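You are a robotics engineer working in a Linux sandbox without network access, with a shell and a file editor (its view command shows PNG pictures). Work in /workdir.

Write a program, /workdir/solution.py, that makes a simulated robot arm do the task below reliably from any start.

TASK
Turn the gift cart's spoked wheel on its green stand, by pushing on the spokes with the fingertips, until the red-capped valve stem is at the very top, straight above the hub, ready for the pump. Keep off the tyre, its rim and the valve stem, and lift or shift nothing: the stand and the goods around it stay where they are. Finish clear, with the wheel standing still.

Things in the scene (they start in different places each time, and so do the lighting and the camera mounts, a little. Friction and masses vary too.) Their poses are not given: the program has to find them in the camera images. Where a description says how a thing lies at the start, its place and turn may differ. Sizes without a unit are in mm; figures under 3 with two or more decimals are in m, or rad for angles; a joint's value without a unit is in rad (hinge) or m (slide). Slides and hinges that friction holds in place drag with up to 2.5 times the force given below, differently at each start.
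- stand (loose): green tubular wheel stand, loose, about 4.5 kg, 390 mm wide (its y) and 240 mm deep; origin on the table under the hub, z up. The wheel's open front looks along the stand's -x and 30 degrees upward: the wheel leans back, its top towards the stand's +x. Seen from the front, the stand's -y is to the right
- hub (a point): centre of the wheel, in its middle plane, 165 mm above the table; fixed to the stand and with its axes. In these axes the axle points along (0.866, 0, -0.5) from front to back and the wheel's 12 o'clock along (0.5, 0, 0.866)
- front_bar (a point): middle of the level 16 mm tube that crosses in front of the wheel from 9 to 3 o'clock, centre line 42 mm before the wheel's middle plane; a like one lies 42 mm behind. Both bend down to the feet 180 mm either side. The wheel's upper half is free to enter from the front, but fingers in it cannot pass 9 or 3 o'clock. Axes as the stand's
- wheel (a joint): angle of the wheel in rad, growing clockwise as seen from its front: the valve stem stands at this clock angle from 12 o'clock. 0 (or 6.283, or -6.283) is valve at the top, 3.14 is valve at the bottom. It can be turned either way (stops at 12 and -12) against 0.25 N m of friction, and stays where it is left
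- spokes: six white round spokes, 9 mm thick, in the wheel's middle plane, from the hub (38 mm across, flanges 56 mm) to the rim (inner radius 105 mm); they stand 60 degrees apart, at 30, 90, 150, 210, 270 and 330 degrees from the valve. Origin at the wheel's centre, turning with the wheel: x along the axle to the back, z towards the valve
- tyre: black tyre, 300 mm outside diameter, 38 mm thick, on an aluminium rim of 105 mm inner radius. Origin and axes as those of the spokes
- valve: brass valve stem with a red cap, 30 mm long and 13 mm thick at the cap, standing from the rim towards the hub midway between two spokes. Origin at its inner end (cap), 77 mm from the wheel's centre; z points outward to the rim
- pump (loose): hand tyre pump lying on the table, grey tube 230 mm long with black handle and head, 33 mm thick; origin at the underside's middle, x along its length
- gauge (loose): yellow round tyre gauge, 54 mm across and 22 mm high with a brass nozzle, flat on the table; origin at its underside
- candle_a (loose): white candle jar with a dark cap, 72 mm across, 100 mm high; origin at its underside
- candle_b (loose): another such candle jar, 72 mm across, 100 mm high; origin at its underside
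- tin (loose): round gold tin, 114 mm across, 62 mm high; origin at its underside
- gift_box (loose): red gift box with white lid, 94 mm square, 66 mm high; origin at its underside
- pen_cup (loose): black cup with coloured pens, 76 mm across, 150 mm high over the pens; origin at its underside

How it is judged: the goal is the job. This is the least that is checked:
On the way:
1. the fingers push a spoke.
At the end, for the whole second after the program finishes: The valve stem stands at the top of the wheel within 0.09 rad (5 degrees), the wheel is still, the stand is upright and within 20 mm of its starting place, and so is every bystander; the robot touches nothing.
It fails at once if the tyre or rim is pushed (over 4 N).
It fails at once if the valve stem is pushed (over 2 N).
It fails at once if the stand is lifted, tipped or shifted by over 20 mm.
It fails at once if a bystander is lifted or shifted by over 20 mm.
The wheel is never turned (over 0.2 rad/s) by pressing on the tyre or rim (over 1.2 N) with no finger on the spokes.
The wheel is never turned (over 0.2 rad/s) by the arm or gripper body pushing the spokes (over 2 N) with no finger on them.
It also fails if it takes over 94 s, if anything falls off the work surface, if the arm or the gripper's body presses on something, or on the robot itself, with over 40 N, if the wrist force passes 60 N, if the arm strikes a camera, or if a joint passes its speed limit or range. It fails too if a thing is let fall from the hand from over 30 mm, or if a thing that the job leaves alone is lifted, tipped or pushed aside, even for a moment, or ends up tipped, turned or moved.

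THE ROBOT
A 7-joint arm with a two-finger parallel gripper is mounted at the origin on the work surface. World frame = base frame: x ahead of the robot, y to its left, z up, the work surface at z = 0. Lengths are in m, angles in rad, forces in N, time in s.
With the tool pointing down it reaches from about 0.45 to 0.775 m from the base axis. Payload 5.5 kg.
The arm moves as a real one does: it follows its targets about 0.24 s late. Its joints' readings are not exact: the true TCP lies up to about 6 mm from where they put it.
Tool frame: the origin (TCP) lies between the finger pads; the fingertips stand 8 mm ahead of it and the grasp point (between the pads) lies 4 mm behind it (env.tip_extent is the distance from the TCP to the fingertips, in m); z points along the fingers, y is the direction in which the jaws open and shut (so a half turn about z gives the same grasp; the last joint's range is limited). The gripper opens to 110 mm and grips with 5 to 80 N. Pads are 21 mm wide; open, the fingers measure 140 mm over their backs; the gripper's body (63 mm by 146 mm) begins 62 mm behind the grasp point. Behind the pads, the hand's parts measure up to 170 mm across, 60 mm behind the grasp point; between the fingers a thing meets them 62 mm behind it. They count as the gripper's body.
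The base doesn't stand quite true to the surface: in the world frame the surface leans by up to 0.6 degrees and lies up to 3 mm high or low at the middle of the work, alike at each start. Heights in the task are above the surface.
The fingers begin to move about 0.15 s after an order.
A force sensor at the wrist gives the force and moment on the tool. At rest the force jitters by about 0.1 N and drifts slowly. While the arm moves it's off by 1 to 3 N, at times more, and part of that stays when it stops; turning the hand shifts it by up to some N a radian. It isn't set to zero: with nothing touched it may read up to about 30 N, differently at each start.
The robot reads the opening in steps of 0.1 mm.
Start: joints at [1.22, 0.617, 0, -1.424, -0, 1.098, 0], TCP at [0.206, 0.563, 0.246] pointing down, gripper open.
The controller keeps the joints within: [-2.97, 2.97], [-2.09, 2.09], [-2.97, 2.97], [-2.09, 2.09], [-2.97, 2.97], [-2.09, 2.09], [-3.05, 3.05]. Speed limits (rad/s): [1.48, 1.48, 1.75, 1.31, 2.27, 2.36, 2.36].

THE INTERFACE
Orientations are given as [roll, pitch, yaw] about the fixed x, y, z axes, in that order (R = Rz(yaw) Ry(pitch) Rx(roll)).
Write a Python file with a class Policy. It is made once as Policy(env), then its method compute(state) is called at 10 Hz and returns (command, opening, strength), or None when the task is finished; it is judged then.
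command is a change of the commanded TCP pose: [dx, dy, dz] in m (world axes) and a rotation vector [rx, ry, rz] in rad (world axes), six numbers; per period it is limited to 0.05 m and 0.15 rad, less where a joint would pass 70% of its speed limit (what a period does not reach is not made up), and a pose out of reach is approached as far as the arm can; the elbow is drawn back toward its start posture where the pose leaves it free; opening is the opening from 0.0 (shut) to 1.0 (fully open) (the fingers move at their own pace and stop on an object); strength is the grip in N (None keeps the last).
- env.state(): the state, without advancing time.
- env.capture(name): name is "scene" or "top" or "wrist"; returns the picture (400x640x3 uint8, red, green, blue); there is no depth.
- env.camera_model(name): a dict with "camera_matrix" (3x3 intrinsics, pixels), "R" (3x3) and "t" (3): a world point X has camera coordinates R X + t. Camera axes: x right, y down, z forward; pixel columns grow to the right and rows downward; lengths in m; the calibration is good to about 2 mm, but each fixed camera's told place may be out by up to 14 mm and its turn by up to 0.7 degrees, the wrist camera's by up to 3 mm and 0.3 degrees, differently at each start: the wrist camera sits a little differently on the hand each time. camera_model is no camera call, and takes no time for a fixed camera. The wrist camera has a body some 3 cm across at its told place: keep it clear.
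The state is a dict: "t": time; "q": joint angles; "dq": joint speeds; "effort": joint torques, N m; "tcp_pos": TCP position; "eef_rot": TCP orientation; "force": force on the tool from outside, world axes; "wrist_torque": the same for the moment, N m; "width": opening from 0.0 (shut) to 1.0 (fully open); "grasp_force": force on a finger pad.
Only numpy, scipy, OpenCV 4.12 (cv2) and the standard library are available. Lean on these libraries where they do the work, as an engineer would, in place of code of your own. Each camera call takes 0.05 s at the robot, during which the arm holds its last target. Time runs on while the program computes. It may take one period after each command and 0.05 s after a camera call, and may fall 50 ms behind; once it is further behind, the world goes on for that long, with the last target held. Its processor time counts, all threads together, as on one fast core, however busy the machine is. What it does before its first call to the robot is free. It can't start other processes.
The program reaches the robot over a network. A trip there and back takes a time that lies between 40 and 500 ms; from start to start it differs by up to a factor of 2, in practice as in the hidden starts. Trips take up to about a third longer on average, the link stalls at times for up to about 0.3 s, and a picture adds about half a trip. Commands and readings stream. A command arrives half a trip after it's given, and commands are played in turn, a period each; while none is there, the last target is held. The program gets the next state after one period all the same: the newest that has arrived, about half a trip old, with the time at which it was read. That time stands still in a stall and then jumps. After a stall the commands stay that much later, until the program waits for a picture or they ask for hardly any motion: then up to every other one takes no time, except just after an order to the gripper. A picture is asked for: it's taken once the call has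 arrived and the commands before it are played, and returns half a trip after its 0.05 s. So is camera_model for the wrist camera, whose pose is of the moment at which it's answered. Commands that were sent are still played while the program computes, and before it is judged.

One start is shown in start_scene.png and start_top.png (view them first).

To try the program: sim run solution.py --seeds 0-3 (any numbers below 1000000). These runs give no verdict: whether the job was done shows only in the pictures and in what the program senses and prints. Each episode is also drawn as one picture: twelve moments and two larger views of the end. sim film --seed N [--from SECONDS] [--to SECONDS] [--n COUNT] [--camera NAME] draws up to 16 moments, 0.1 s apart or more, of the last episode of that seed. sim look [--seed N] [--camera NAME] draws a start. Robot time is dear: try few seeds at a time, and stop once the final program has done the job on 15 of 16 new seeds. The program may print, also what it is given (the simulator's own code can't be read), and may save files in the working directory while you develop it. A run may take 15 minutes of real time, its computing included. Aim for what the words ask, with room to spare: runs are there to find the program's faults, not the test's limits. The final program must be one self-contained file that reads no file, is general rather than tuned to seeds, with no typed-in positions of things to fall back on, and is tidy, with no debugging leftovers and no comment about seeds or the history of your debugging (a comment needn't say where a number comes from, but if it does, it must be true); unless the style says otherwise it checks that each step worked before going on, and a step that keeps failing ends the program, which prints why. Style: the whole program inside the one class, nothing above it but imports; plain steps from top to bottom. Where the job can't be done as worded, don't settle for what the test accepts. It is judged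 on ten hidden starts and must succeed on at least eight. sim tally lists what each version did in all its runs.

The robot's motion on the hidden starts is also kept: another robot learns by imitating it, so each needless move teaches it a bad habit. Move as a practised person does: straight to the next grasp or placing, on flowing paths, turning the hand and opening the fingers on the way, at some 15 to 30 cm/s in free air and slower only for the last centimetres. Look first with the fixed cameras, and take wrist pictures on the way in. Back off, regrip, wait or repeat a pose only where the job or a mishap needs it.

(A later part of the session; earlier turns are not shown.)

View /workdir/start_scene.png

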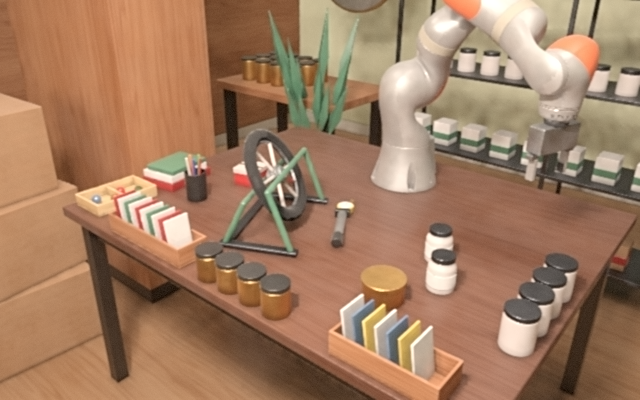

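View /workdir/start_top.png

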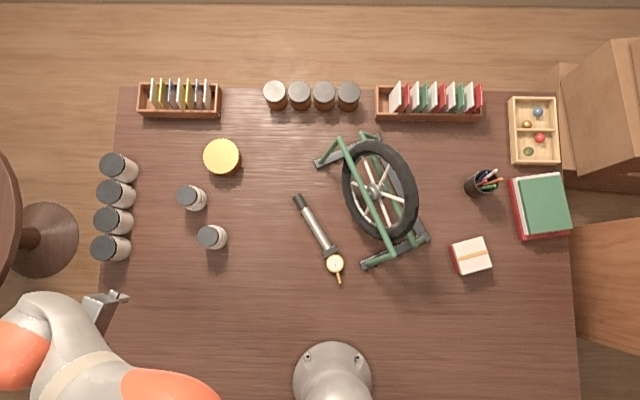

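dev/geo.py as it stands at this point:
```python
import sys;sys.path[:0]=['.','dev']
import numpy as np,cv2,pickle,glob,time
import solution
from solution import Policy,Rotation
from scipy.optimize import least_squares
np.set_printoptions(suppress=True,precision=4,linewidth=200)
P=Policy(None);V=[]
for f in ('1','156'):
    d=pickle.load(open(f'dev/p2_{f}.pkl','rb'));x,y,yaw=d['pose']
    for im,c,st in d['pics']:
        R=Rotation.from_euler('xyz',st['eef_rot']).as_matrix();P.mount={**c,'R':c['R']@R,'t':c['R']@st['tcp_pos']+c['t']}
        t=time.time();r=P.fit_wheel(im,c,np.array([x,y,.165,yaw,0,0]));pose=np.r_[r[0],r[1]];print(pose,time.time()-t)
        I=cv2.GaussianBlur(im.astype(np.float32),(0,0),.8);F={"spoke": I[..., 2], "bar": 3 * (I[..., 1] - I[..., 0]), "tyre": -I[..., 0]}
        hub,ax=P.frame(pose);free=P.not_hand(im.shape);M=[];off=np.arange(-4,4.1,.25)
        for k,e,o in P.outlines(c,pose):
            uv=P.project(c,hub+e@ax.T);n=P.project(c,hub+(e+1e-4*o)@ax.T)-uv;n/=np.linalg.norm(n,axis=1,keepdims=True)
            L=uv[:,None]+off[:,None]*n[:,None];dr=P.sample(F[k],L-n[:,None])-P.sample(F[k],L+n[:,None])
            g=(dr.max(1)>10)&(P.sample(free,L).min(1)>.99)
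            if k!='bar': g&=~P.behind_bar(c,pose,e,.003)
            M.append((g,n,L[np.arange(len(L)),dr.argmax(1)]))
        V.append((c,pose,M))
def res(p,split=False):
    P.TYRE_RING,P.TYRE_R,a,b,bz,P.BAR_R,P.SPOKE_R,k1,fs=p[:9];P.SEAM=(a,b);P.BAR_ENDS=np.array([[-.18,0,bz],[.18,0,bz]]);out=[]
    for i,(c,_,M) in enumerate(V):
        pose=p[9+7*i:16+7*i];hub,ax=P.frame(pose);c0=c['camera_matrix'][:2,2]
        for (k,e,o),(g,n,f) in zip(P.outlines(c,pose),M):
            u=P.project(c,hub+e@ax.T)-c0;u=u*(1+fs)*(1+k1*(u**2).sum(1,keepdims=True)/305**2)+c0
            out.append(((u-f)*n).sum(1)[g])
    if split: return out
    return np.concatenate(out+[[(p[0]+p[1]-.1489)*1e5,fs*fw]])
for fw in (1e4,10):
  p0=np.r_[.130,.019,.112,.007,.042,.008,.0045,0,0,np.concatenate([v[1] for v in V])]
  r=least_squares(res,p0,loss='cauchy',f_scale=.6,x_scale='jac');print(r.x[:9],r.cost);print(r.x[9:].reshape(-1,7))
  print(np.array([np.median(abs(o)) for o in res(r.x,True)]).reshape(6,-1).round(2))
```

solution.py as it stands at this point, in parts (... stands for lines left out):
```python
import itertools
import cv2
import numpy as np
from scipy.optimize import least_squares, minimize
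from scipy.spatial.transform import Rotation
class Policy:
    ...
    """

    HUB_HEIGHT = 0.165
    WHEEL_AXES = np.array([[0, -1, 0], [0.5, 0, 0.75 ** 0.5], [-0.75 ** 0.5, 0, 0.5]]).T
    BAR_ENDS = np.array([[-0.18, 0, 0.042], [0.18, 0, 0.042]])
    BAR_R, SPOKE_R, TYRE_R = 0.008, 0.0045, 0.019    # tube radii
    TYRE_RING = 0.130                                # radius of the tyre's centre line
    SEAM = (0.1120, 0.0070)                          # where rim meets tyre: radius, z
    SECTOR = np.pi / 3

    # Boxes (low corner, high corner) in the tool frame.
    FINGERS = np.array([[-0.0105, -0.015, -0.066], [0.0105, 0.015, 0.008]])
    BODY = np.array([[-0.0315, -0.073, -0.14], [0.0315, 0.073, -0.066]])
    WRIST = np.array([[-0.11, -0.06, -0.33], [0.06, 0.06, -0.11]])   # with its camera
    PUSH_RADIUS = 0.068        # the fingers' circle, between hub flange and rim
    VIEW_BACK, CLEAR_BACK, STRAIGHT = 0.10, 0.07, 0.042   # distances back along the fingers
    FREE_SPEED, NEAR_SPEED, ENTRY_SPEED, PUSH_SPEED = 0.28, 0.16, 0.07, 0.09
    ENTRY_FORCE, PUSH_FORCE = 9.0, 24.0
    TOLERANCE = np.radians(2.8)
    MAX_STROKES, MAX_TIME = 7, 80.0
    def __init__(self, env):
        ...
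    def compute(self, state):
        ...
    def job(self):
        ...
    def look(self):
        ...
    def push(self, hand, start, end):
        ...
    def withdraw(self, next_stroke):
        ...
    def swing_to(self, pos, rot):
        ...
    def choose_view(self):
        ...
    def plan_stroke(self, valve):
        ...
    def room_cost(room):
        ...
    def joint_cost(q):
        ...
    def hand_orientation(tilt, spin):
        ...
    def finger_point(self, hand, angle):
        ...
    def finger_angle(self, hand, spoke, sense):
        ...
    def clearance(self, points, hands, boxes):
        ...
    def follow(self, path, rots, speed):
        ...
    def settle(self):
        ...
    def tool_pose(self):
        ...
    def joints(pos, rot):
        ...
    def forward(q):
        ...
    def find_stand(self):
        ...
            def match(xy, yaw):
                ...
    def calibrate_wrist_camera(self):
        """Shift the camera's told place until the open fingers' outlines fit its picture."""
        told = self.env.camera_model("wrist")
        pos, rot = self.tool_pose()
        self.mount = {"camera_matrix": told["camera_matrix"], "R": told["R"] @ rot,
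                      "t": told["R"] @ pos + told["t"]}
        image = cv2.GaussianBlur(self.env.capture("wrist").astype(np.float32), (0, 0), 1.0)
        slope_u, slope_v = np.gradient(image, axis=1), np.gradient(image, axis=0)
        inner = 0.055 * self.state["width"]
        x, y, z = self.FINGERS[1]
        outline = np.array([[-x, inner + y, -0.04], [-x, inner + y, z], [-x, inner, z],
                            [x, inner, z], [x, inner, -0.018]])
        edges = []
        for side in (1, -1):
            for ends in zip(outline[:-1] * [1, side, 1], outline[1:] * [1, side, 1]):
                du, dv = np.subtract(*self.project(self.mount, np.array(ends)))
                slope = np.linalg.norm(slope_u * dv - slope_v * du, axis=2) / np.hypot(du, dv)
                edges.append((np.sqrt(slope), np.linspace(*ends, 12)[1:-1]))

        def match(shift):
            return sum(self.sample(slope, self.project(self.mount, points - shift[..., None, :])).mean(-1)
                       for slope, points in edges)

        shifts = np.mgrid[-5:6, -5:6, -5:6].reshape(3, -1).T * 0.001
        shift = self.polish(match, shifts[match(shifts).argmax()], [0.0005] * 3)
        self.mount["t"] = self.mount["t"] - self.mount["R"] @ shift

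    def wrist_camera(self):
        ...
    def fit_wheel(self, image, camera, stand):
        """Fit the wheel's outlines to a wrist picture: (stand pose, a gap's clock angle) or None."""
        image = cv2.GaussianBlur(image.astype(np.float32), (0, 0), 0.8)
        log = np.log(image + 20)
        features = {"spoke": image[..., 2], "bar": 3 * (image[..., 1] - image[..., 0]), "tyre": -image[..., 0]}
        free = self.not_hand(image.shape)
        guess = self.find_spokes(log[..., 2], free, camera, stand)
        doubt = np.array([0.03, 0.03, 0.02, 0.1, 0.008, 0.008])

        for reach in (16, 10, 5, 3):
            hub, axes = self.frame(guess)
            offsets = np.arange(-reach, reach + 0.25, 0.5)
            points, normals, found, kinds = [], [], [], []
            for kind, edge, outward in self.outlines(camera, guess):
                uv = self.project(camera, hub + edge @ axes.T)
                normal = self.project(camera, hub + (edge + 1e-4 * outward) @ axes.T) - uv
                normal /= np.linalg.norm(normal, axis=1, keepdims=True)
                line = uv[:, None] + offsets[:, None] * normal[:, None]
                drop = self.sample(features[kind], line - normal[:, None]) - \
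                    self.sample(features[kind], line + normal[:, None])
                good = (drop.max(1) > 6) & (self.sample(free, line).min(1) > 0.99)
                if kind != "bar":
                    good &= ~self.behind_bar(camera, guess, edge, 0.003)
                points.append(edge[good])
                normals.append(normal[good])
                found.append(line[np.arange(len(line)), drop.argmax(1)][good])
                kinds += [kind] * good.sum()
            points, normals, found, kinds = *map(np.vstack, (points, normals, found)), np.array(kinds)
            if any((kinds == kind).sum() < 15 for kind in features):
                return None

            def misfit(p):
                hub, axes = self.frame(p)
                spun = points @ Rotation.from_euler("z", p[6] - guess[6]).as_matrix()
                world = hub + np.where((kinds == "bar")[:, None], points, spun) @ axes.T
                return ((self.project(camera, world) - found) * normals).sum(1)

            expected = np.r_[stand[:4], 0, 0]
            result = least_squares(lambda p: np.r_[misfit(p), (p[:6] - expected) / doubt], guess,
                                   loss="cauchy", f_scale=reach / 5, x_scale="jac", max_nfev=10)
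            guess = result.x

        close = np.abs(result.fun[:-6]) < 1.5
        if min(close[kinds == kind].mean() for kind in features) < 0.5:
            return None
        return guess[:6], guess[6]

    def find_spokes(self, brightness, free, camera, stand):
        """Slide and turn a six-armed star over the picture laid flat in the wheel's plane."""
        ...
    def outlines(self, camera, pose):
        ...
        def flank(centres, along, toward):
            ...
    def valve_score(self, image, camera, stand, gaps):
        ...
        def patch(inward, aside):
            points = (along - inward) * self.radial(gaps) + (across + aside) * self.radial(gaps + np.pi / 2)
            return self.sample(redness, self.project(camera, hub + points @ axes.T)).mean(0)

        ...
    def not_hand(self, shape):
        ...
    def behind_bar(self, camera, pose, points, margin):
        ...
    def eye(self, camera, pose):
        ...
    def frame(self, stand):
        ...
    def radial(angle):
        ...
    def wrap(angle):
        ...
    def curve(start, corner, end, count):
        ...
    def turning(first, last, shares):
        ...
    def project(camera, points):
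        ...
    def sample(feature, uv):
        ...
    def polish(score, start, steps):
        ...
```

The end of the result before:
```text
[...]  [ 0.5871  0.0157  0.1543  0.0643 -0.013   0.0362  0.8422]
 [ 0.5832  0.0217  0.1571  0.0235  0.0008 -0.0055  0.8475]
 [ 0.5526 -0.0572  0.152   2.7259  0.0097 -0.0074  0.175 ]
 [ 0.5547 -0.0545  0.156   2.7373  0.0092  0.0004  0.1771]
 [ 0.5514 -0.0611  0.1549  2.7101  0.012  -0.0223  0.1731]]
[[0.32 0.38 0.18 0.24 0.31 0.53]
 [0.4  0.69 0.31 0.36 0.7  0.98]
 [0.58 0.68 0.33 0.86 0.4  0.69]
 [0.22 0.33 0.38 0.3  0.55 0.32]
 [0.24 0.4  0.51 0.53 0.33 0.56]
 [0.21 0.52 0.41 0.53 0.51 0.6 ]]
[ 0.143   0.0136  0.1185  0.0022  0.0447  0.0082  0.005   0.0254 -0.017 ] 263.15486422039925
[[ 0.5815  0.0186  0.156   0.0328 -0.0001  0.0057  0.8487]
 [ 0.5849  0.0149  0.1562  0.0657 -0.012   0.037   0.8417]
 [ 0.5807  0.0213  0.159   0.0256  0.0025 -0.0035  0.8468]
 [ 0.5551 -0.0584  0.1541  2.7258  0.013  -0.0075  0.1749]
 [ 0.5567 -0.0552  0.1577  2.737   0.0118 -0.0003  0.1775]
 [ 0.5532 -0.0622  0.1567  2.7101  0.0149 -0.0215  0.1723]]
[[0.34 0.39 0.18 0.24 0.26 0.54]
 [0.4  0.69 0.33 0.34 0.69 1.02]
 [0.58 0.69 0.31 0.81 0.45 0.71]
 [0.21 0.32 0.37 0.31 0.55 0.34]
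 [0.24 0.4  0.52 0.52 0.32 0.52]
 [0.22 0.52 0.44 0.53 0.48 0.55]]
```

```bash
cd /workdir; cat > dev/geo2.py <<'E'
exec(open('dev/geo.py').read().split('def res')[0])
ims=[p[0] for f in ('1','156') for p in pickle.load(open(f'dev/p2_{f}.pkl','rb'))['pics']]
def res(p,split=False):
    P.TYRE_RING,P.TYRE_R,a,b,bz,P.BAR_R,P.SPOKE_R,k1,fs,by=p[:10];P.SEAM=(a,b);P.BAR_ENDS=np.array([[-.18,by,bz],[.18,by,bz]]);out=[]
    for i,(c,_,M) in enumerate(V):
        j=i//3;pose=p[10+7*j:17+7*j].copy();hub,ax=P.frame(pose);c0=c['camera_matrix'][:2,2]
        for (k,e,o),(g,n,f) in zip(P.outlines(c,pose),M):
            u=P.project(c,hub+e@ax.T)-c0;u=u*(1+fs)*(1+k1*(u**2).sum(1,keepdims=True)/305**2)+c0
            out.append((((u-f)*n).sum(1)[g],f[g],n[g]))
    if split: return out
    return np.concatenate([o[0] for o in out])
p0=np.r_[.130,.019,.112,.007,.042,.008,.0045,0,0,0,V[0][1],V[3][1]]
for fixed in ([1,8,9],[0,1,4,7,8,9],[1,9],[0,1,4,8,9]):
  fr=[i for i in range(len(p0)) if i not in fixed]
  def full(x): p=p0.copy();p[fr]=x;return p
  r=least_squares(lambda x:res(full(x)),p0[fr],loss='cauchy',f_scale=.6,x_scale='jac');p=full(r.x);print(p[:10],r.cost);print(p[10:].reshape(-1,7))
O=res(p,True);Z=[]
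for i in range(6):
    z=cv2.resize(ims[i][...,::-1],None,fx=1.5,fy=1.5)
    for r_,f,n in O[6*i:6*i+6]:
        for a,b,c in zip(r_,f,n): cv2.line(z,tuple((b*1.5).astype(int).tolist()),tuple((b*1.5-a*c*12).astype(int).tolist()),(255,0,0),1);cv2.circle(z,tuple((b*1.5).astype(int).tolist()),1,(0,255,255),-1)
    Z.append(z)
cv2.imwrite('dev/o.png',np.hstack([np.vstack(Z[:3]),np.vstack(Z[3:])]))
E
python3 dev/geo2.py
```

View /workdir/dev/o.png

```text
[ 0.5761  0.0157  0.1634  0.0254 -0.0051 -0.0066  0.852 ] 0.22436904907226562
[ 0.5802  0.016   0.1605  0.0582 -0.025   0.0322  0.84  ] 0.3508479595184326
[ 0.5753  0.0152  0.1641  0.0253 -0.0072 -0.005   0.8489] 0.34504222869873047
[ 0.5592 -0.0585  0.1612  2.7312 -0.0067 -0.0041  0.1768] 0.3480968475341797
[ 0.5594 -0.0584  0.1621  2.7395 -0.0048  0.0081  0.1699] 0.3671450614929199
[ 0.5593 -0.0596  0.162   2.7237 -0.0084 -0.0148  0.1837] 0.35514283180236816
[ 0.13    0.019   0.1119  0.0044  0.042   0.0079  0.0048 -0.0001  0.      0.    ] 318.3159310768883
[[ 0.5762  0.0159  0.1635  0.0306 -0.0078  0.0017  0.8521]
 [ 0.5604 -0.0592  0.1629  2.7277  0.0054 -0.0058  0.1761]]
[0.13   0.019  0.1119 0.0044 0.042  0.0079 0.0048 0.     0.     0.    ] 318.3469793482186
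[[ 0.5761  0.0159  0.1635  0.0306 -0.0078  0.0017  0.852 ]
 [ 0.5604 -0.0592  0.1629  2.7277  0.0055 -0.0057  0.176 ]]
[ 0.1301  0.019   0.1119  0.0043  0.042   0.0079  0.0048  0.0003 -0.0023  0.    ] 318.1874632559217
[[ 0.5758  0.0158  0.1638  0.0304 -0.0076  0.0014  0.8521]
 [ 0.5607 -0.0594  0.1631  2.7276  0.0058 -0.0058  0.1761]]
[ 0.13    0.019   0.1119  0.0044  0.042   0.0079  0.0048 -0.0001  0.      0.    ] 318.34563552178344
[[ 0.5761  0.0159  0.1635  0.0306 -0.0078  0.0018  0.852 ]
 [ 0.5604 -0.0593  0.1629  2.7278  0.0055 -0.0056  0.176 ]]
```

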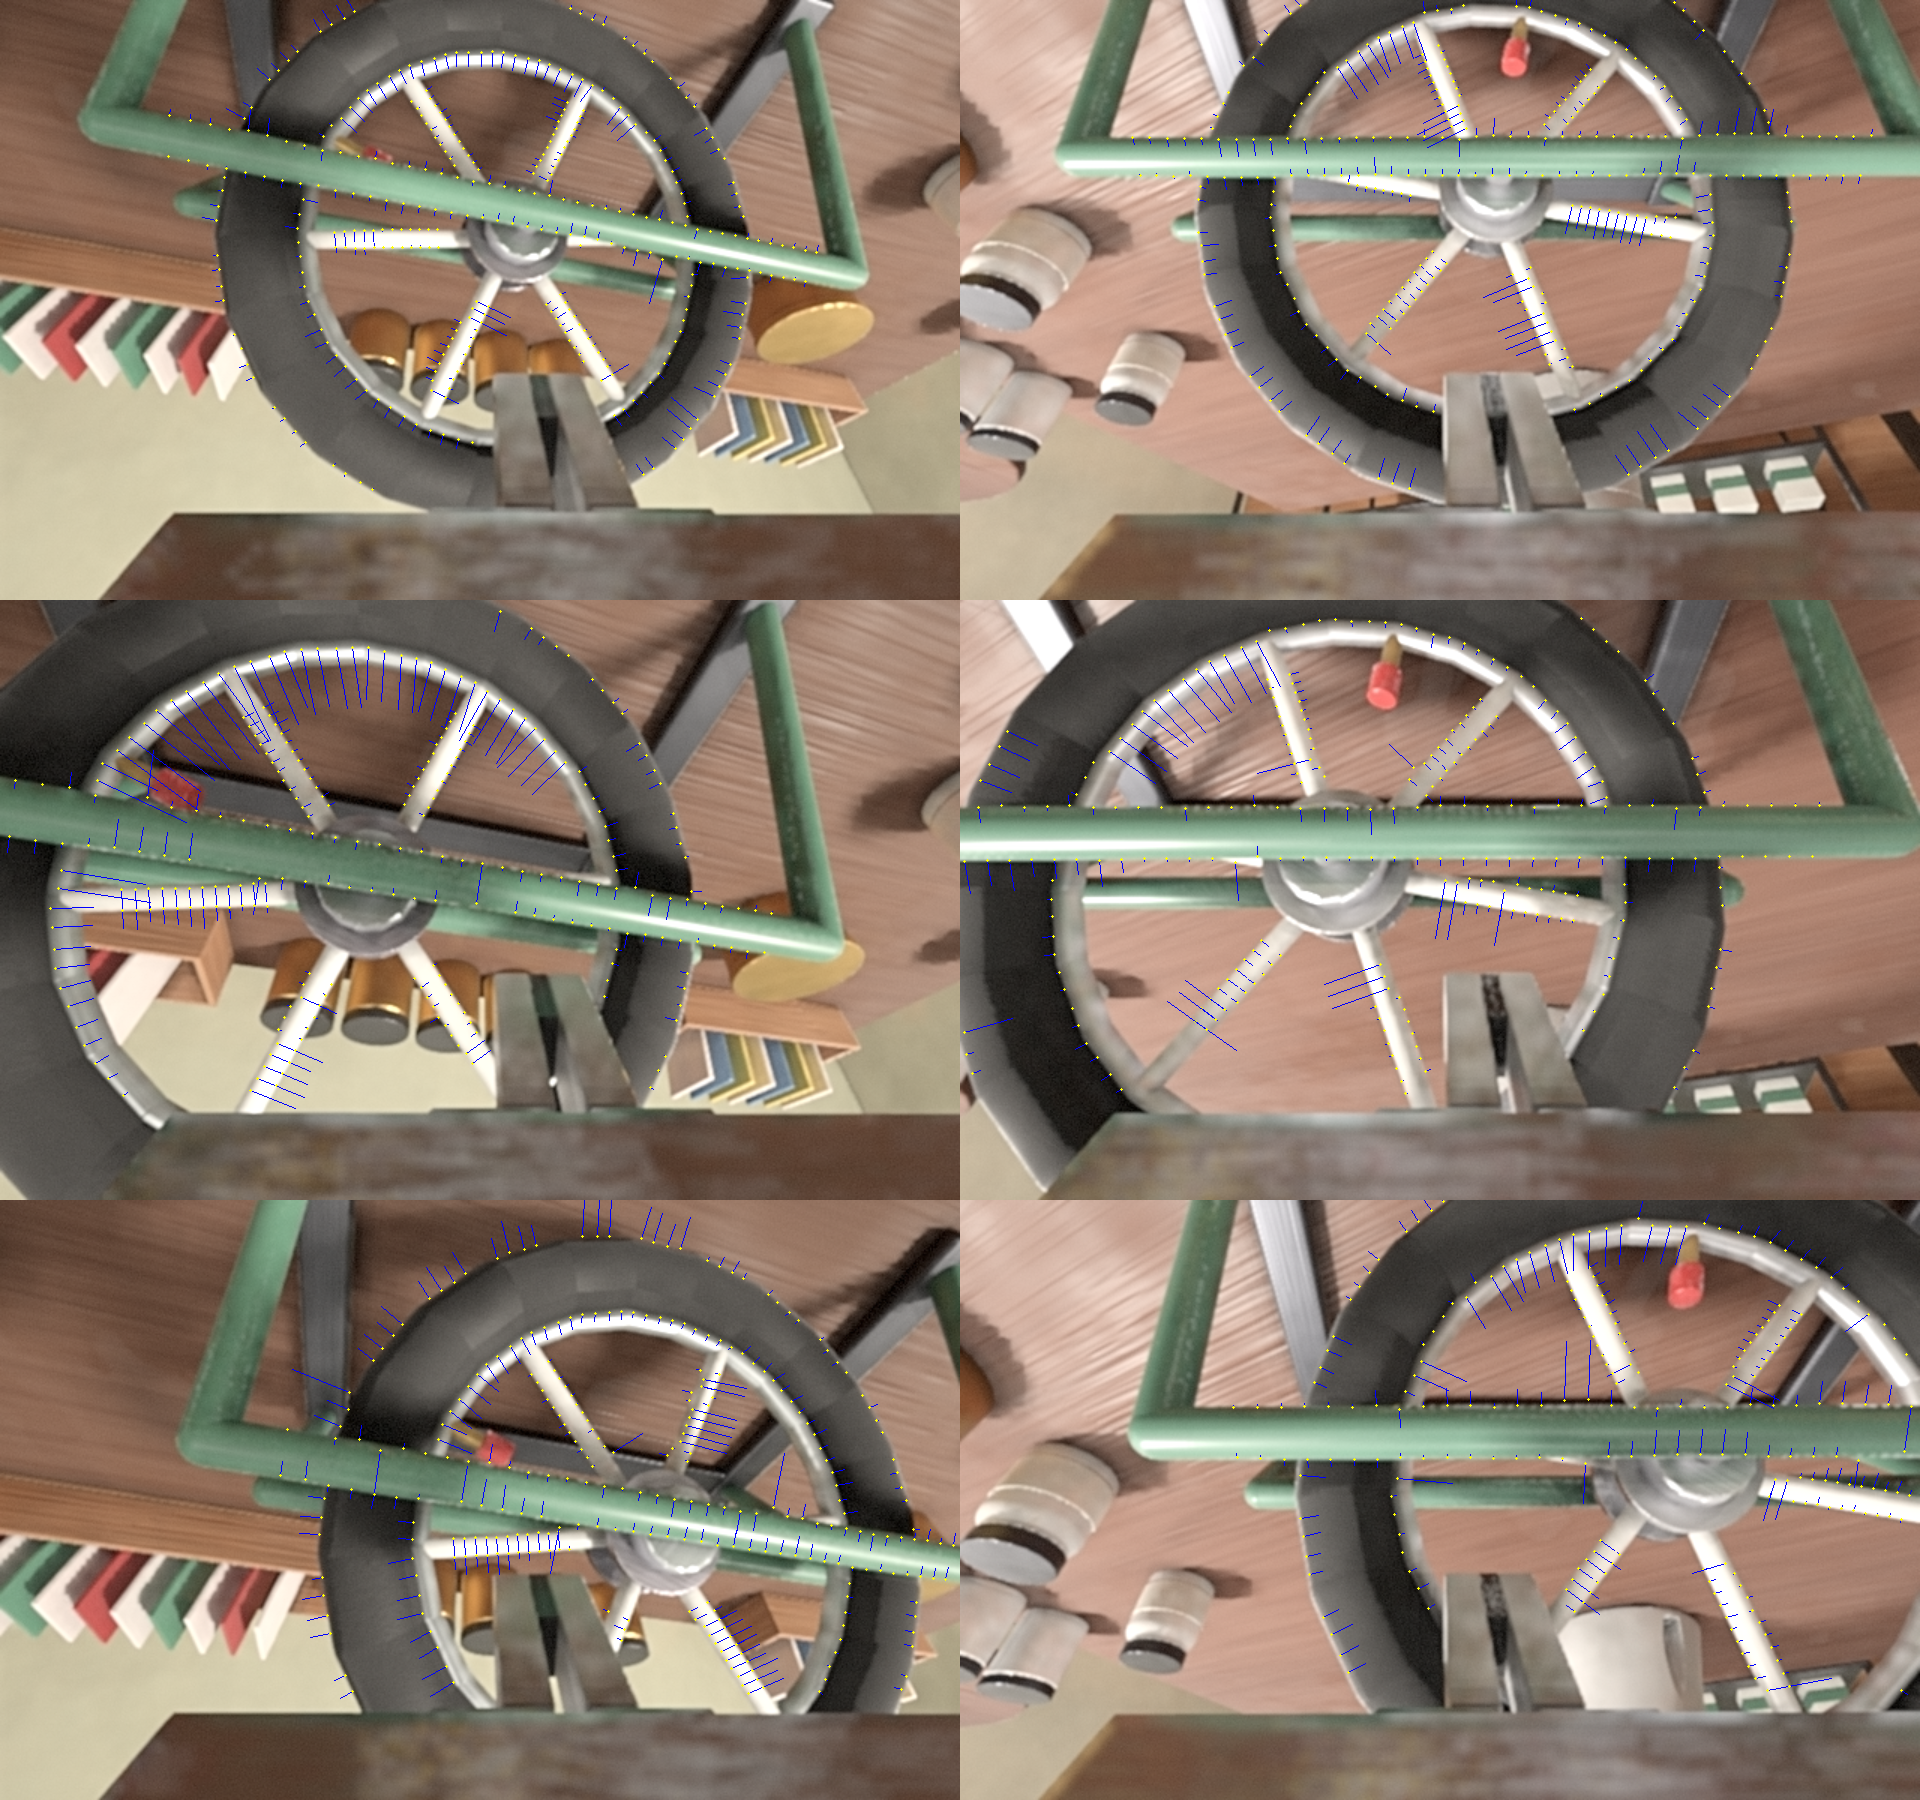

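```bash
cd /workdir; python3 - <<'E'
s=open('solution.py').read()
s=s.replace("SEAM = (0.1120, 0.0070)","SEAM = (0.112, 0.004)  ")
s=s.replace('''        log = np.log(image + 20)
        features = {"spoke": image[..., 2], "bar": 3 * (image[..., 1] - image[..., 0]), "tyre": -image[..., 0]}
''','''        red, green, blue = cv2.split(image)
        features = {"spoke": 20 * np.sqrt(blue), "bar": 3 * (green - red), "tyre": -np.minimum(red, 170)}
''').replace("self.find_spokes(log[..., 2],","self.find_spokes(np.log(blue + 20),")
s=s.replace('''            def misfit(p):
                hub, axes = self.frame(p)
                spun = points @ Rotation.from_euler("z", p[6] - guess[6]).as_matrix()
                world = hub + np.where((kinds == "bar")[:, None], points, spun) @ axes.T
                return ((self.project(camera, world) - found) * normals).sum(1)

            expected = np.r_[stand[:4], 0, 0]
            result = least_squares(lambda p: np.r_[misfit(p), (p[:6] - expected) / doubt], guess,
                                   loss="cauchy", f_scale=reach / 5, x_scale="jac", max_nfev=10)
            guess = result.x

        close = np.abs(result.fun[:-6]) < 1.5
''','''            spin = np.cross(points, [0, 0, 1]) * (kinds != "bar")[:, None]
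            soft = reach / 4

            def misfit(p):
                hub, axes = self.frame(p)
                world = hub + (points + (p[6] - guess[6]) * spin) @ axes.T
                pixels = ((self.project(camera, world) - found) * normals).sum(1)
                return np.r_[pixels / (1 + (pixels / soft) ** 2) ** 0.4, (p[:6] - expected) / doubt]

            result = least_squares(misfit, guess, x_scale="jac", max_nfev=4)
            guess = result.x

        close = np.abs(result.fun[:-6]) < 0.8
''').replace('''        doubt = np.array([0.03, 0.03, 0.02, 0.1, 0.008, 0.008])
''','''        expected = np.r_[stand[:4], 0, 0]
        doubt = np.array([0.03, 0.03, 0.02, 0.1, 0.002, 0.002])
''').replace("(16, 10, 5, 3)","(16, 12, 8, 5, 3)")
s=s.replace('''        slope_u, slope_v = np.gradient(image, axis=1), np.gradient(image, axis=0)
''','''        slope_u, slope_v = cv2.Sobel(image, -1, 1, 0), cv2.Sobel(image, -1, 0, 1)
''').replace('''                slope = np.linalg.norm(slope_u * dv - slope_v * du, axis=2) / np.hypot(du, dv)
                edges.append((np.sqrt(slope),''','''                across = cv2.addWeighted(slope_u, dv, slope_v, -du, 0)
                slope = cv2.transform(np.abs(across), np.ones((1, 3)) / np.hypot(du, dv))
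                edges.append((np.sqrt(slope),''')
s=s.replace("            return self.sample(redness, self.project(camera, hub + points @ axes.T)).mean(0)","            return self.sample(redness, self.project(camera, hub + points @ axes.T)).mean(0)")
s=s.replace("        close = np.abs(result.fun[:-6]) < 0.8\n","        close = np.abs(result.fun[:-6]) < 0.8\n        self.q_=[(round(close[kinds == kind].mean(),2),(kinds==kind).sum()) for kind in features]#DBG\n")
open('solution.py','w').write(s)
E
cat >> dev/t1.py <<'E'
rng=np.random.default_rng(0)
for f in ('1','156'):
    d=pickle.load(open(f'dev/p2_{f}.pkl','rb'));x,y,yaw=d['pose']
    for im,c,st in d['pics']:
        ref=P.fit_wheel(im,c,np.array([x,y,.165,yaw,0,0]));print(P.q_);err=[]
        for k in range(20):
            r=P.fit_wheel(im,c,np.r_[ref[0][:2]+rng.uniform(-.025,.025,2),.165,ref[0][3]+rng.uniform(-.07,.07),0,0])
            err.append(-1 if r is None else np.linalg.norm(r[0][:3]-ref[0][:3])*1e3)
        print(np.round(err,1))
E
OMP_NUM_THREADS=1 python3 dev/t1.py
```

```text
[ 0.6371 -0.0756  0.165   0.048   0.      0.    ] 0.37822437286376953
[ -85.201    19.3314 -128.1301] 0.06667590141296387
[ 0.576   0.0158  0.1635  0.0284 -0.0027 -0.001 ] 48.53 0.19 [0.     0.0584 0.     0.     0.     0.    ]
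[ 0.5762  0.016   0.1635  0.0265 -0.003  -0.0004] 48.6 0.21 [ 0.      0.9759  0.     -0.0008  0.      0.    ]
[ 0.5752  0.0153  0.1641  0.0275 -0.0018 -0.001 ] 48.38 0.21 [0.     0.9648 0.     0.     0.     0.    ]
[ 0.5603 -0.0588  0.1624  2.733   0.0021 -0.0007] 9.94 0.2 [0.     0.     0.     0.9793 0.     0.    ]
[ 0.5606 -0.0591  0.1633  2.7293  0.0029 -0.0025] 9.94 0.27 [0.    0.    0.    0.912 0.009 0.   ]
[ 0.5604 -0.0596  0.1626  2.7341  0.0017 -0.001 ] 10.13 0.21 [0.     0.     0.     0.9889 0.     0.    ]
[(np.float64(0.91), np.int64(119)), (np.float64(0.99), np.int64(88)), (np.float64(0.86), np.int64(143))]
[0.  0.1 0.1 0.  0.1 0.  0.1 0.1 0.  0.  0.  0.  0.  0.  0.  0.  0.  0.  0.1 0. ]
[(np.float64(0.88), np.int64(109)), (np.float64(0.79), np.int64(71)), (np.float64(0.78), np.int64(86))]
[0. 0. 0. 0. 0. 0. 0. 0. 0. 0. 0. 0. 0. 0. 0. 0. 0. 0. 0. 0.]
[(np.float64(0.82), np.int64(98)), (np.float64(0.87), np.int64(78)), (np.float64(0.73), np.int64(120))]
[0.  0.  0.  0.1 0.1 0.  0.  0.  0.1 0.1 0.1 0.1 0.1 0.1 0.  0.1 0.  0.  0.  0.1]
[(np.float64(0.88), np.int64(121)), (np.float64(0.98), np.int64(88)), (np.float64(0.83), np.int64(139))]
[0.  0.1 0.  0.1 0.  0.  0.1 0.1 0.  0.  0.  0.  0.  0.  0.  0.  0.1 0.  0.1 0.1]
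[(np.float64(0.91), np.int64(112)), (np.float64(0.92), np.int64(74)), (np.float64(0.96), np.int64(96))]
[0. 0. 0. 0. 0. 0. 0. 0. 0. 0. 0. 0. 0. 0. 0. 0. 0. 0. 0. 0.]
[(np.float64(0.88), np.int64(105)), (np.float64(0.85), np.int64(60)), (np.float64(0.62), np.int64(72))]
[ 0.1  0.1  0.   0.   0.   0.1  0.   0.   0.1  0.  -1.   0.   0.   0.1  0.1  0.   0.1  0.   0.1  0.1]
```

```bash
cd /workdir; cat > dev/dry.py <<'E'
import sys;sys.path[:0]=['.','dev']
import numpy as np,time,io,contextlib
from solution import Policy,Rotation
np.set_printoptions(suppress=True,precision=0,linewidth=200)
D=np.load('dev/dist.npy');rng=np.random.default_rng(int(sys.argv[1]))
class T(Policy):
    def find_stand(s): return s.true+np.r_[rng.uniform(-.015,.015,2),0,rng.uniform(-.03,.03),0,0]
    def calibrate_wrist_camera(s): pass
    def tool_pose(s): return s.p.copy(),s.R.copy()
    def look(s):
        yield np.zeros(6)
        s.stand=s.true
        if s.valve is None: s.valve=s.v0;s.n0=len(s.L)
    def push(s,h,a,b):
        s.S.append((int(round(np.degrees(np.arccos(-h[2,2])))),int(round(np.degrees(np.arcsin(h[1,1])))),int(np.degrees(a)),int(np.degrees(b))));return (yield from super().push(h,a,b))
for s_,x,y,yaw,d,h,*_ in D[np.argsort(abs(D[:,5]))]:
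    if s_==42: continue
    P=T(None);P.true=np.array([x,y,.165,yaw,0,0]);P.v0=rng.choice([-1,1])*rng.uniform(1.7,3.14);P.S=[];P.L=[]
    p,R=P.forward(np.array([[1.22,.617,0,-1.424,0,1.098,0]]));P.p,P.R=p[0],R[0];t=0;mx=0;buf=io.StringIO()
    with contextlib.redirect_stdout(buf):
      while 1:
        c=P.compute(dict(t=t,q=P.joints(P.p,P.R),tcp_pos=P.p,force=np.zeros(3)))
        if c is None: break
        P.p=P.p+c[0][:3];P.R=Rotation.from_rotvec(c[0][3:]).as_matrix()@P.R;P.L.append((P.p,P.R));t+=.1;mx=max(mx,np.linalg.norm(c[0][3:]))
    p=np.array([l[0] for l in P.L]);R=np.array([l[1] for l in P.L]);q=np.degrees(P.joints(p,R));hub,ax=P.frame(P.true)
    cl=[P.clearance((p-hub)@ax,ax.T@R,(b,))*1e3 for b in (P.FINGERS,P.BODY,P.WRIST)];n=P.n0
    print(int(s_),round(d,3),round(h),'v',round(np.degrees(P.v0)),'t',round(n/10,1),round(t,1),'q4',q[:,3].min().round(),q[:,3].max().round(),'q6',q[:,5].min().round(),q[:,5].max().round(),'q7',abs(q[:,6]).max().round(),'cl',np.array([min(c[:n].min() for c in cl)]+[c[n:].min() for c in cl]),'zmax',p[:,2].max().round(2),P.S,'' if 'Done' in buf.getvalue() else buf.getvalue())
E
OMP_NUM_THREADS=1 python3 dev/dry.py 0
```

```text
5 0.581 0 v 120 t 3.9 8.5 q4 -114.0 -82.0 q6 16.0 63.0 q7 167.0 cl [64. 15.  9. 29.] zmax 0.31 [(34, -20, 59, -70)] 
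29 0.587 -2 v 173 t 3.4 14.2 q4 -114.0 -82.0 q6 16.0 63.0 q7 164.0 cl [52. 16. 14. 38.] zmax 0.28 [(30, 10, -7, -73), (30, 10, 0, -70), (30, 10, 1, -73)] 
3 0.638 -4 v 165 t 3.4 11.5 q4 -112.0 -82.0 q6 12.0 63.0 q7 166.0 cl [54. 15. 15. 46.] zmax 0.26 [(26, 10, 44, -29), (26, 10, 39, -73)] 
7 0.669 4 v 158 t 3.9 11.8 q4 -107.0 -82.0 q6 10.0 63.0 q7 167.0 cl [46. 15. 15. 46.] zmax 0.26 [(26, -10, 37, -30), (26, -10, 39, -73)] 
37 0.608 5 v -132 t 3.9 11.4 q4 -113.0 -82.0 q6 17.0 63.0 q7 166.0 cl [70. 16. 14. 38.] zmax 0.31 [(30, -10, -12, 35), (30, -10, -33, 73)] 
0 0.643 9 v -151 t 3.8 11.5 q4 -108.0 -82.0 q6 13.0 63.0 q7 160.0 cl [44. 15. 19. 46.] zmax 0.27 [(26, 0, -30, 36), (26, 0, -33, 75)] 
19 0.596 11 v 154 t 3.7 11.4 q4 -114.0 -82.0 q6 13.0 63.0 q7 149.0 cl [43. 16. 14. 38.] zmax 0.29 [(30, -10, 33, -30), (30, -10, 39, -73)] 
12 0.559 -11 v 109 t 3.2 10.2 q4 -113.0 -82.0 q6 21.0 63.0 q7 144.0 cl [51. 16. 14. 38.] zmax 0.3 [(30, 10, -11, -70), (30, 10, 1, -73)] 
55 0.676 -12 v -171 t 3.3 11.3 q4 -101.0 -82.0 q6 16.0 63.0 q7 161.0 cl [45. 16. 14. 38.] zmax 0.26 [(30, 0, -50, 29), (30, 0, -39, 75)] 
64 0.594 -12 v -124 t 3.1 7.7 q4 -115.0 -82.0 q6 14.0 63.0 q7 145.0 cl [45. 16. 14. 38.] zmax 0.25 [(30, 10, -63, 73)] 
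14 0.555 -19 v -116 t 3.0 7.6 q4 -117.0 -82.0 q6 20.0 63.0 q7 138.0 cl [50. 15.  9. 29.] zmax 0.3 [(34, 10, -56, 72)] 
13 0.681 -20 v 162 t 2.9 10.9 q4 -101.0 -82.0 q6 24.0 63.0 q7 142.0 cl [52. 16. 14. 38.] zmax 0.26 [(30, 0, 42, -29), (30, 0, 39, -75)] 
50 0.63 21 v 110 t 3.6 8.0 q4 -110.0 -82.0 q6 15.0 63.0 q7 135.0 cl [48. 16. 14. 38.] zmax 0.31 [(30, 0, 49, -75)] 
74 0.554 -23 v -102 t 3.5 7.7 q4 -116.0 -82.0 q6 22.0 63.0 q7 132.0 cl [64. 15.  9. 29.] zmax 0.28 [(34, 10, -41, 72)] 
1 0.599 -32 v 122 t 3.4 7.9 q4 -112.0 -82.0 q6 22.0 63.0 q7 113.0 cl [46. 16. 14. 38.] zmax 0.25 [(30, 0, 62, -75)] 
6 0.589 32 v 128 t 3.5 8.2 q4 -113.0 -82.0 q6 27.0 63.0 q7 115.0 cl [52. 16. 14. 38.] zmax 0.33 [(30, -10, 67, -73)] 
77 0.523 33 v -176 t 3.6 14.5 q4 -114.0 -82.0 q6 33.0 64.0 q7 113.0 cl [49. 16. 14. 38.] zmax 0.35 [(30, -10, 3, 73), (30, -10, 0, 70), (30, -10, -1, 73)] 
8 0.591 37 v -180 t 3.3 11.5 q4 -112.0 -82.0 q6 25.0 63.0 q7 108.0 cl [47. 16. 14. 38.] zmax 0.35 [(30, 0, -59, 29), (30, 0, -39, 75)] 
76 0.609 -39 v -141 t 3.4 10.9 q4 -112.0 -82.0 q6 25.0 63.0 q7 106.0 cl [46. 16. 14. 38.] zmax 0.26 [(30, 0, -21, 29), (30, 0, -39, 75)] 
59 0.536 39 v -156 t 3.5 11.4 q4 -114.0 -82.0 q6 33.0 65.0 q7 106.0 cl [47. 16. 14. 38.] zmax 0.35 [(30, -10, -36, 29), (30, -10, -39, 73)] 
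18 0.541 -39 v 177 t 2.9 13.8 q4 -112.0 -82.0 q6 34.0 63.0 q7 108.0 cl [56. 16. 14. 38.] zmax 0.28 [(30, 10, -2, -73), (30, 10, 0, -35), (30, 10, 34, -73)] 
53 0.57 -40 v 176 t 2.8 11.0 q4 -112.0 -82.0 q6 33.0 63.0 q7 108.0 cl [55. 16. 14. 38.] zmax 0.26 [(30, 10, 56, -29), (30, 10, 39, -73)] 
39 0.597 -42 v -137 t 3.2 10.8 q4 -113.0 -82.0 q6 27.0 63.0 q7 101.0 cl [53. 16. 14. 38.] zmax 0.26 [(30, 0, -17, 29), (30, 0, -39, 75)] 
11 0.615 43 v 119 t 3.2 7.7 q4 -110.0 -82.0 q6 28.0 63.0 q7 101.0 cl [49. 16. 14. 38.] zmax 0.35 [(30, 0, 59, -75)] 
78 0.519 -44 v 158 t 3.5 11.2 q4 -115.0 -82.0 q6 36.0 63.0 q7 103.0 cl [46. 16. 14. 38.] zmax 0.27 [(30, 10, 37, -35), (30, 10, 33, -73)] 
28 0.509 50 v -99 t 3.3 10.1 q4 -109.0 -82.0 q6 43.0 68.0 q7 98.0 cl [43. 16. 14. 38.] zmax 0.35 [(30, -10, 21, 70), (30, -10, -1, 73)] 
44 0.56 -52 v -167 t 2.6 10.6 q4 -112.0 -82.0 q6 39.0 63.0 q7 98.0 cl [49. 16. 14. 38.] zmax 0.26 [(30, 10, -46, 30), (30, 10, -39, 73)] 
35 0.511 -53 v -177 t 3.0 13.8 q4 -114.0 -82.0 q6 42.0 63.0 q7 95.0 cl [47. 16. 14. 38.] zmax 0.28 [(30, 10, 2, -73), (30, 10, 0, -35), (30, 10, 34, -73)] 
48 0.578 -54 v -116 t 3.4 7.9 q4 -113.0 -82.0 q6 34.0 63.0 q7 88.0 cl [48. 16. 14. 38.] zmax 0.25 [(30, 0, -56, 75)] 
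72 0.458 56 v 143 t 3.5 17.7 q4 -115.0 -82.0 q6 46.0 77.0 q7 103.0 cl [46. 16. 14. 38.] zmax 0.37 [(30, -10, 23, 73), (30, -10, 0, 73), (30, -10, 0, 70), (30, -10, -1, 73)] 
34 0.602 61 v -165 t 3.1 11.0 q4 -102.0 -82.0 q6 43.0 68.0 q7 86.0 cl [41. 16. 14. 38.] zmax 0.34 [(30, 0, -44, 29), (30, 0, -39, 75)] 
27 0.547 67 v -143 t 3.6 11.1 q4 -109.0 -82.0 q6 45.0 72.0 q7 78.0 cl [46. 16. 14. 38.] zmax 0.37 [(30, 0, -22, 29), (30, 0, -39, 75)] 
60 0.625 -68 v 172 t 3.7 11.8 q4 -97.0 -73.0 q6 49.0 63.0 q7 82.0 cl [53. 16. 14. 38.] zmax 0.26 [(30, 0, 52, -29), (30, 0, 39, -75)] 
16 0.566 68 v -166 t 3.7 11.7 q4 -106.0 -82.0 q6 46.0 73.0 q7 78.0 cl [52. 16. 14. 38.] zmax 0.36 [(30, 0, -45, 29), (30, 0, -39, 75)] 
79 0.538 69 v -120 t 3.4 7.9 q4 -113.0 -82.0 q6 44.0 72.0 q7 75.0 cl [46. 16. 14. 38.] zmax 0.36 [(30, 0, -59, 75)] 
43 0.507 -72 v 169 t 3.4 11.4 q4 -112.0 -82.0 q6 51.0 65.0 q7 82.0 cl [46. 16. 14. 38.] zmax 0.26 [(30, 10, 48, -29), (30, 10, 39, -73)] 
49 0.603 -74 v -178 t 2.8 10.9 q4 -102.0 -76.0 q6 48.0 65.0 q7 78.0 cl [46. 16. 14. 38.] zmax 0.26 [(30, 0, -57, 29), (30, 0, -39, 75)] 
61 0.501 -75 v -169 t 3.3 11.2 q4 -114.0 -82.0 q6 50.0 67.0 q7 80.0 cl [46. 16. 14. 38.] zmax 0.26 [(30, 10, -48, 30), (30, 10, -39, 73)] 
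69 0.59 -76 v 123 t 2.8 7.4 q4 -102.0 -76.0 q6 50.0 66.0 q7 74.0 cl [54. 16. 14. 38.] zmax 0.25 [(30, 0, 63, -75)] 
65 0.568 76 v 153 t 3.6 11.2 q4 -107.0 -79.0 q6 48.0 77.0 q7 74.0 cl [45. 16. 14. 38.] zmax 0.36 [(30, 0, 32, -29), (30, 0, 39, -75)] 
54 0.457 76 v 118 t 3.3 7.7 q4 -116.0 -82.0 q6 55.0 84.0 q7 88.0 cl [44. 15.  9. 29.] zmax 0.36 [(34, -20, 57, -70)] 
9 0.521 77 v 111 t 3.7 8.1 q4 -114.0 -82.0 q6 47.0 76.0 q7 69.0 cl [46. 16. 14. 38.] zmax 0.36 [(30, 0, 51, -75)] 
15 0.528 77 v 113 t 3.6 8.0 q4 -113.0 -82.0 q6 47.0 76.0 q7 69.0 cl [48. 16. 14. 38.] zmax 0.36 [(30, 0, 53, -75)] 
31 0.578 81 v 178 t 3.6 11.8 q4 -103.0 -76.0 q6 52.0 81.0 q7 71.0 cl [54. 16. 14. 38.] zmax 0.36 [(30, 0, 58, -29), (30, 0, 40, -75)] 
51 0.568 -84 v 146 t 3.6 11.2 q4 -100.0 -76.0 q6 56.0 69.0 q7 68.0 cl [46. 16. 14. 38.] zmax 0.26 [(30, 0, 26, -29), (30, 0, 39, -75)] 
63 0.54 -85 v 114 t 2.5 7.0 q4 -106.0 -81.0 q6 55.0 68.0 q7 65.0 cl [49. 16. 14. 38.] zmax 0.25 [(30, 0, 53, -75)] 
67 0.636 86 v -139 t 3.7 11.3 q4 -86.0 -57.0 q6 62.0 86.0 q7 72.0 cl [52. 16. 14. 38.] zmax 0.36 [(30, 0, -18, 29), (30, 0, -39, 75)] 
70 0.498 -89 v -103 t 3.1 7.3 q4 -113.0 -82.0 q6 53.0 68.0 q7 61.0 cl [46. 16. 14. 38.] zmax 0.25 [(30, 0, -42, 75)] 
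2 0.598 -89 v 136 t 3.1 10.6 q4 -92.0 -65.0 q6 61.0 75.0 q7 67.0 cl [52. 16. 14. 38.] zmax 0.26 [(30, 0, 16, -29), (30, 0, 39, -75)] 
47 0.606 91 v 108 t 2.8 7.2 q4 -94.0 -68.0 q6 60.0 86.0 q7 66.0 cl [51. 16. 14. 38.] zmax 0.36 [(30, 0, 47, -75)] 
75 0.551 -93 v 138 t 3.3 10.8 q4 -99.0 -74.0 q6 61.0 74.0 q7 62.0 cl [49. 16. 14. 38.] zmax 0.26 [(30, 0, 18, -29), (30, 0, 39, -75)] 
62 0.583 98 v 156 t 3.1 10.9 q4 -95.0 -68.0 q6 62.0 89.0 q7 62.0 cl [48. 16. 14. 38.] zmax 0.36 [(30, 0, 36, -29), (30, 0, 39, -75)] 
17 0.538 -98 v -145 t 3.1 10.8 q4 -103.0 -79.0 q6 59.0 76.0 q7 59.0 cl [51. 16. 14. 38.] zmax 0.26 [(30, 0, -25, 29), (30, 0, -39, 75)] 
58 0.596 -98 v -179 t 3.2 11.5 q4 -93.0 -65.0 q6 63.0 80.0 q7 62.0 cl [53. 16. 14. 38.] zmax 0.26 [(30, 0, -58, 29), (30, 0, -39, 75)] 
68 0.568 -101 v 165 t 3.0 11.0 q4 -94.0 -66.0 q6 63.0 80.0 q7 58.0 cl [50. 16. 14. 38.] zmax 0.26 [(30, 0, 44, -29), (30, 0, 39, -75)] 
33 0.589 101 v -103 t 3.3 7.6 q4 -89.0 -61.0 q6 63.0 91.0 q7 60.0 cl [51. 16. 14. 38.] zmax 0.36 [(30, 0, -42, 75)] 
23 0.525 -105 v 162 t 3.4 11.3 q4 -100.0 -74.0 q6 63.0 78.0 q7 53.0 cl [48. 16. 14. 38.] zmax 0.26 [(30, 0, 41, -29), (30, 0, 39, -75)] 
25 0.556 111 v 105 t 3.9 8.1 q4 -94.0 -65.0 q6 63.0 93.0 q7 52.0 cl [47. 16. 14. 38.] zmax 0.36 [(30, 0, 44, -75)] 
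20 0.48 114 v 163 t 3.3 11.2 q4 -106.0 -78.0 q6 63.0 90.0 q7 46.0 cl [48. 16. 14. 38.] zmax 0.36 [(30, 0, 43, -29), (30, 0, 39, -75)] 
40 0.52 117 v -142 t 3.2 10.7 q4 -96.0 -71.0 q6 63.0 92.0 q7 46.0 cl [47. 16. 14. 38.] zmax 0.36 [(30, 0, -22, 29), (30, 0, -39, 75)] 
32 0.553 -123 v -168 t 2.7 10.7 q4 -89.0 -66.0 q6 63.0 89.0 q7 45.0 cl [49. 16. 14. 38.] zmax 0.26 [(30, 0, -47, 29), (30, 0, -39, 75)] 
73 0.552 -123 v 178 t 3.6 11.8 q4 -89.0 -60.0 q6 63.0 90.0 q7 44.0 cl [51. 16. 14. 38.] zmax 0.26 [(30, 0, 58, -29), (30, 0, 39, -75)] 
21 0.526 128 v 139 t 3.6 11.1 q4 -92.0 -65.0 q6 63.0 96.0 q7 40.0 cl [47. 16. 14. 38.] zmax 0.34 [(30, 0, 18, -29), (30, 0, 39, -75)] 
57 0.565 129 v 169 t 3.6 11.6 q4 -84.0 -54.0 q6 63.0 101.0 q7 41.0 cl [51. 16. 14. 38.] zmax 0.35 [(30, 0, 48, -29), (30, 0, 39, -75)] 
41 0.524 -131 v 105 t 2.7 7.0 q4 -91.0 -65.0 q6 63.0 89.0 q7 38.0 cl [46. 16. 14. 38.] zmax 0.25 [(30, 0, 45, -75)] 
45 0.558 137 v 133 t 3.7 11.1 q4 -82.0 -55.0 q6 63.0 102.0 q7 35.0 cl [47. 16. 14. 38.] zmax 0.35 [(30, 0, 12, -29), (30, 0, 39, -75)] 
36 0.488 137 v -154 t 3.6 11.4 q4 -95.0 -68.0 q6 63.0 97.0 q7 33.0 cl [48. 16. 14. 38.] zmax 0.34 [(30, 0, -33, 29), (30, 0, -39, 75)] 
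56 0.561 -137 v 101 t 3.2 7.5 q4 -81.0 -53.0 q6 63.0 98.0 q7 36.0 cl [51. 16. 14. 38.] zmax 0.25 [(30, 0, 40, -75)] 
30 0.459 137 v 165 t 3.6 11.6 q4 -101.0 -72.0 q6 63.0 95.0 q7 31.0 cl [54. 16. 14. 38.] zmax 0.34 [(30, 0, 44, -29), (30, 0, 39, -75)] 
52 0.601 -138 v 130 t 3.4 8.2 q4 -81.0 -39.0 q6 63.0 104.0 q7 38.0 cl [50. 16. 14. 38.] zmax 0.25 [(30, 0, 69, -75)] 
71 0.453 144 v 157 t 2.7 10.5 q4 -100.0 -76.0 q6 63.0 94.0 q7 27.0 cl [47. 16. 14. 38.] zmax 0.32 [(30, 0, 37, -29), (30, 0, 39, -75)] 
4 0.538 149 v -144 t 3.7 11.3 q4 -82.0 -57.0 q6 63.0 102.0 q7 27.0 cl [46. 16. 14. 38.] zmax 0.33 [(30, 0, -23, 29), (30, 0, -39, 75)] 
22 0.507 157 v -124 t 3.6 8.2 q4 -86.0 -65.0 q6 63.0 98.0 q7 21.0 cl [39. 16. 14. 38.] zmax 0.3 [(30, 0, -64, 75)] 
66 0.487 -159 v 125 t 3.1 7.8 q4 -89.0 -65.0 q6 63.0 96.0 q7 19.0 cl [52. 16. 14. 38.] zmax 0.25 [(30, 0, 64, -75)] 
24 0.567 161 v 111 t 3.7 8.1 q4 -81.0 -39.0 q6 63.0 110.0 q7 18.0 cl [51. 16. 14. 38.] zmax 0.31 [(30, 0, 50, -75)] 
26 0.536 -162 v -116 t 3.4 7.8 q4 -81.0 -54.0 q6 63.0 101.0 q7 17.0 cl [48. 16. 14. 38.] zmax 0.25 [(30, 0, -55, 75)] 
46 0.465 166 v -151 t 3.1 10.8 q4 -92.0 -71.0 q6 63.0 96.0 q7 14.0 cl [50. 16. 14. 38.] zmax 0.28 [(30, 0, -30, 29), (30, 0, -39, 75)] 
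10 0.492 169 v 145 t 3.7 11.2 q4 -87.0 -66.0 q6 63.0 98.0 q7 11.0 cl [46. 16. 14. 38.] zmax 0.28 [(30, 0, 24, -29), (30, 0, 39, -75)] 
38 0.522 172 v -146 t 3.0 10.6 q4 -81.0 -56.0 q6 63.0 102.0 q7 11.0 cl [47. 16. 14. 38.] zmax 0.27 [(30, 0, -26, 29), (30, 0, -39, 75)]
```

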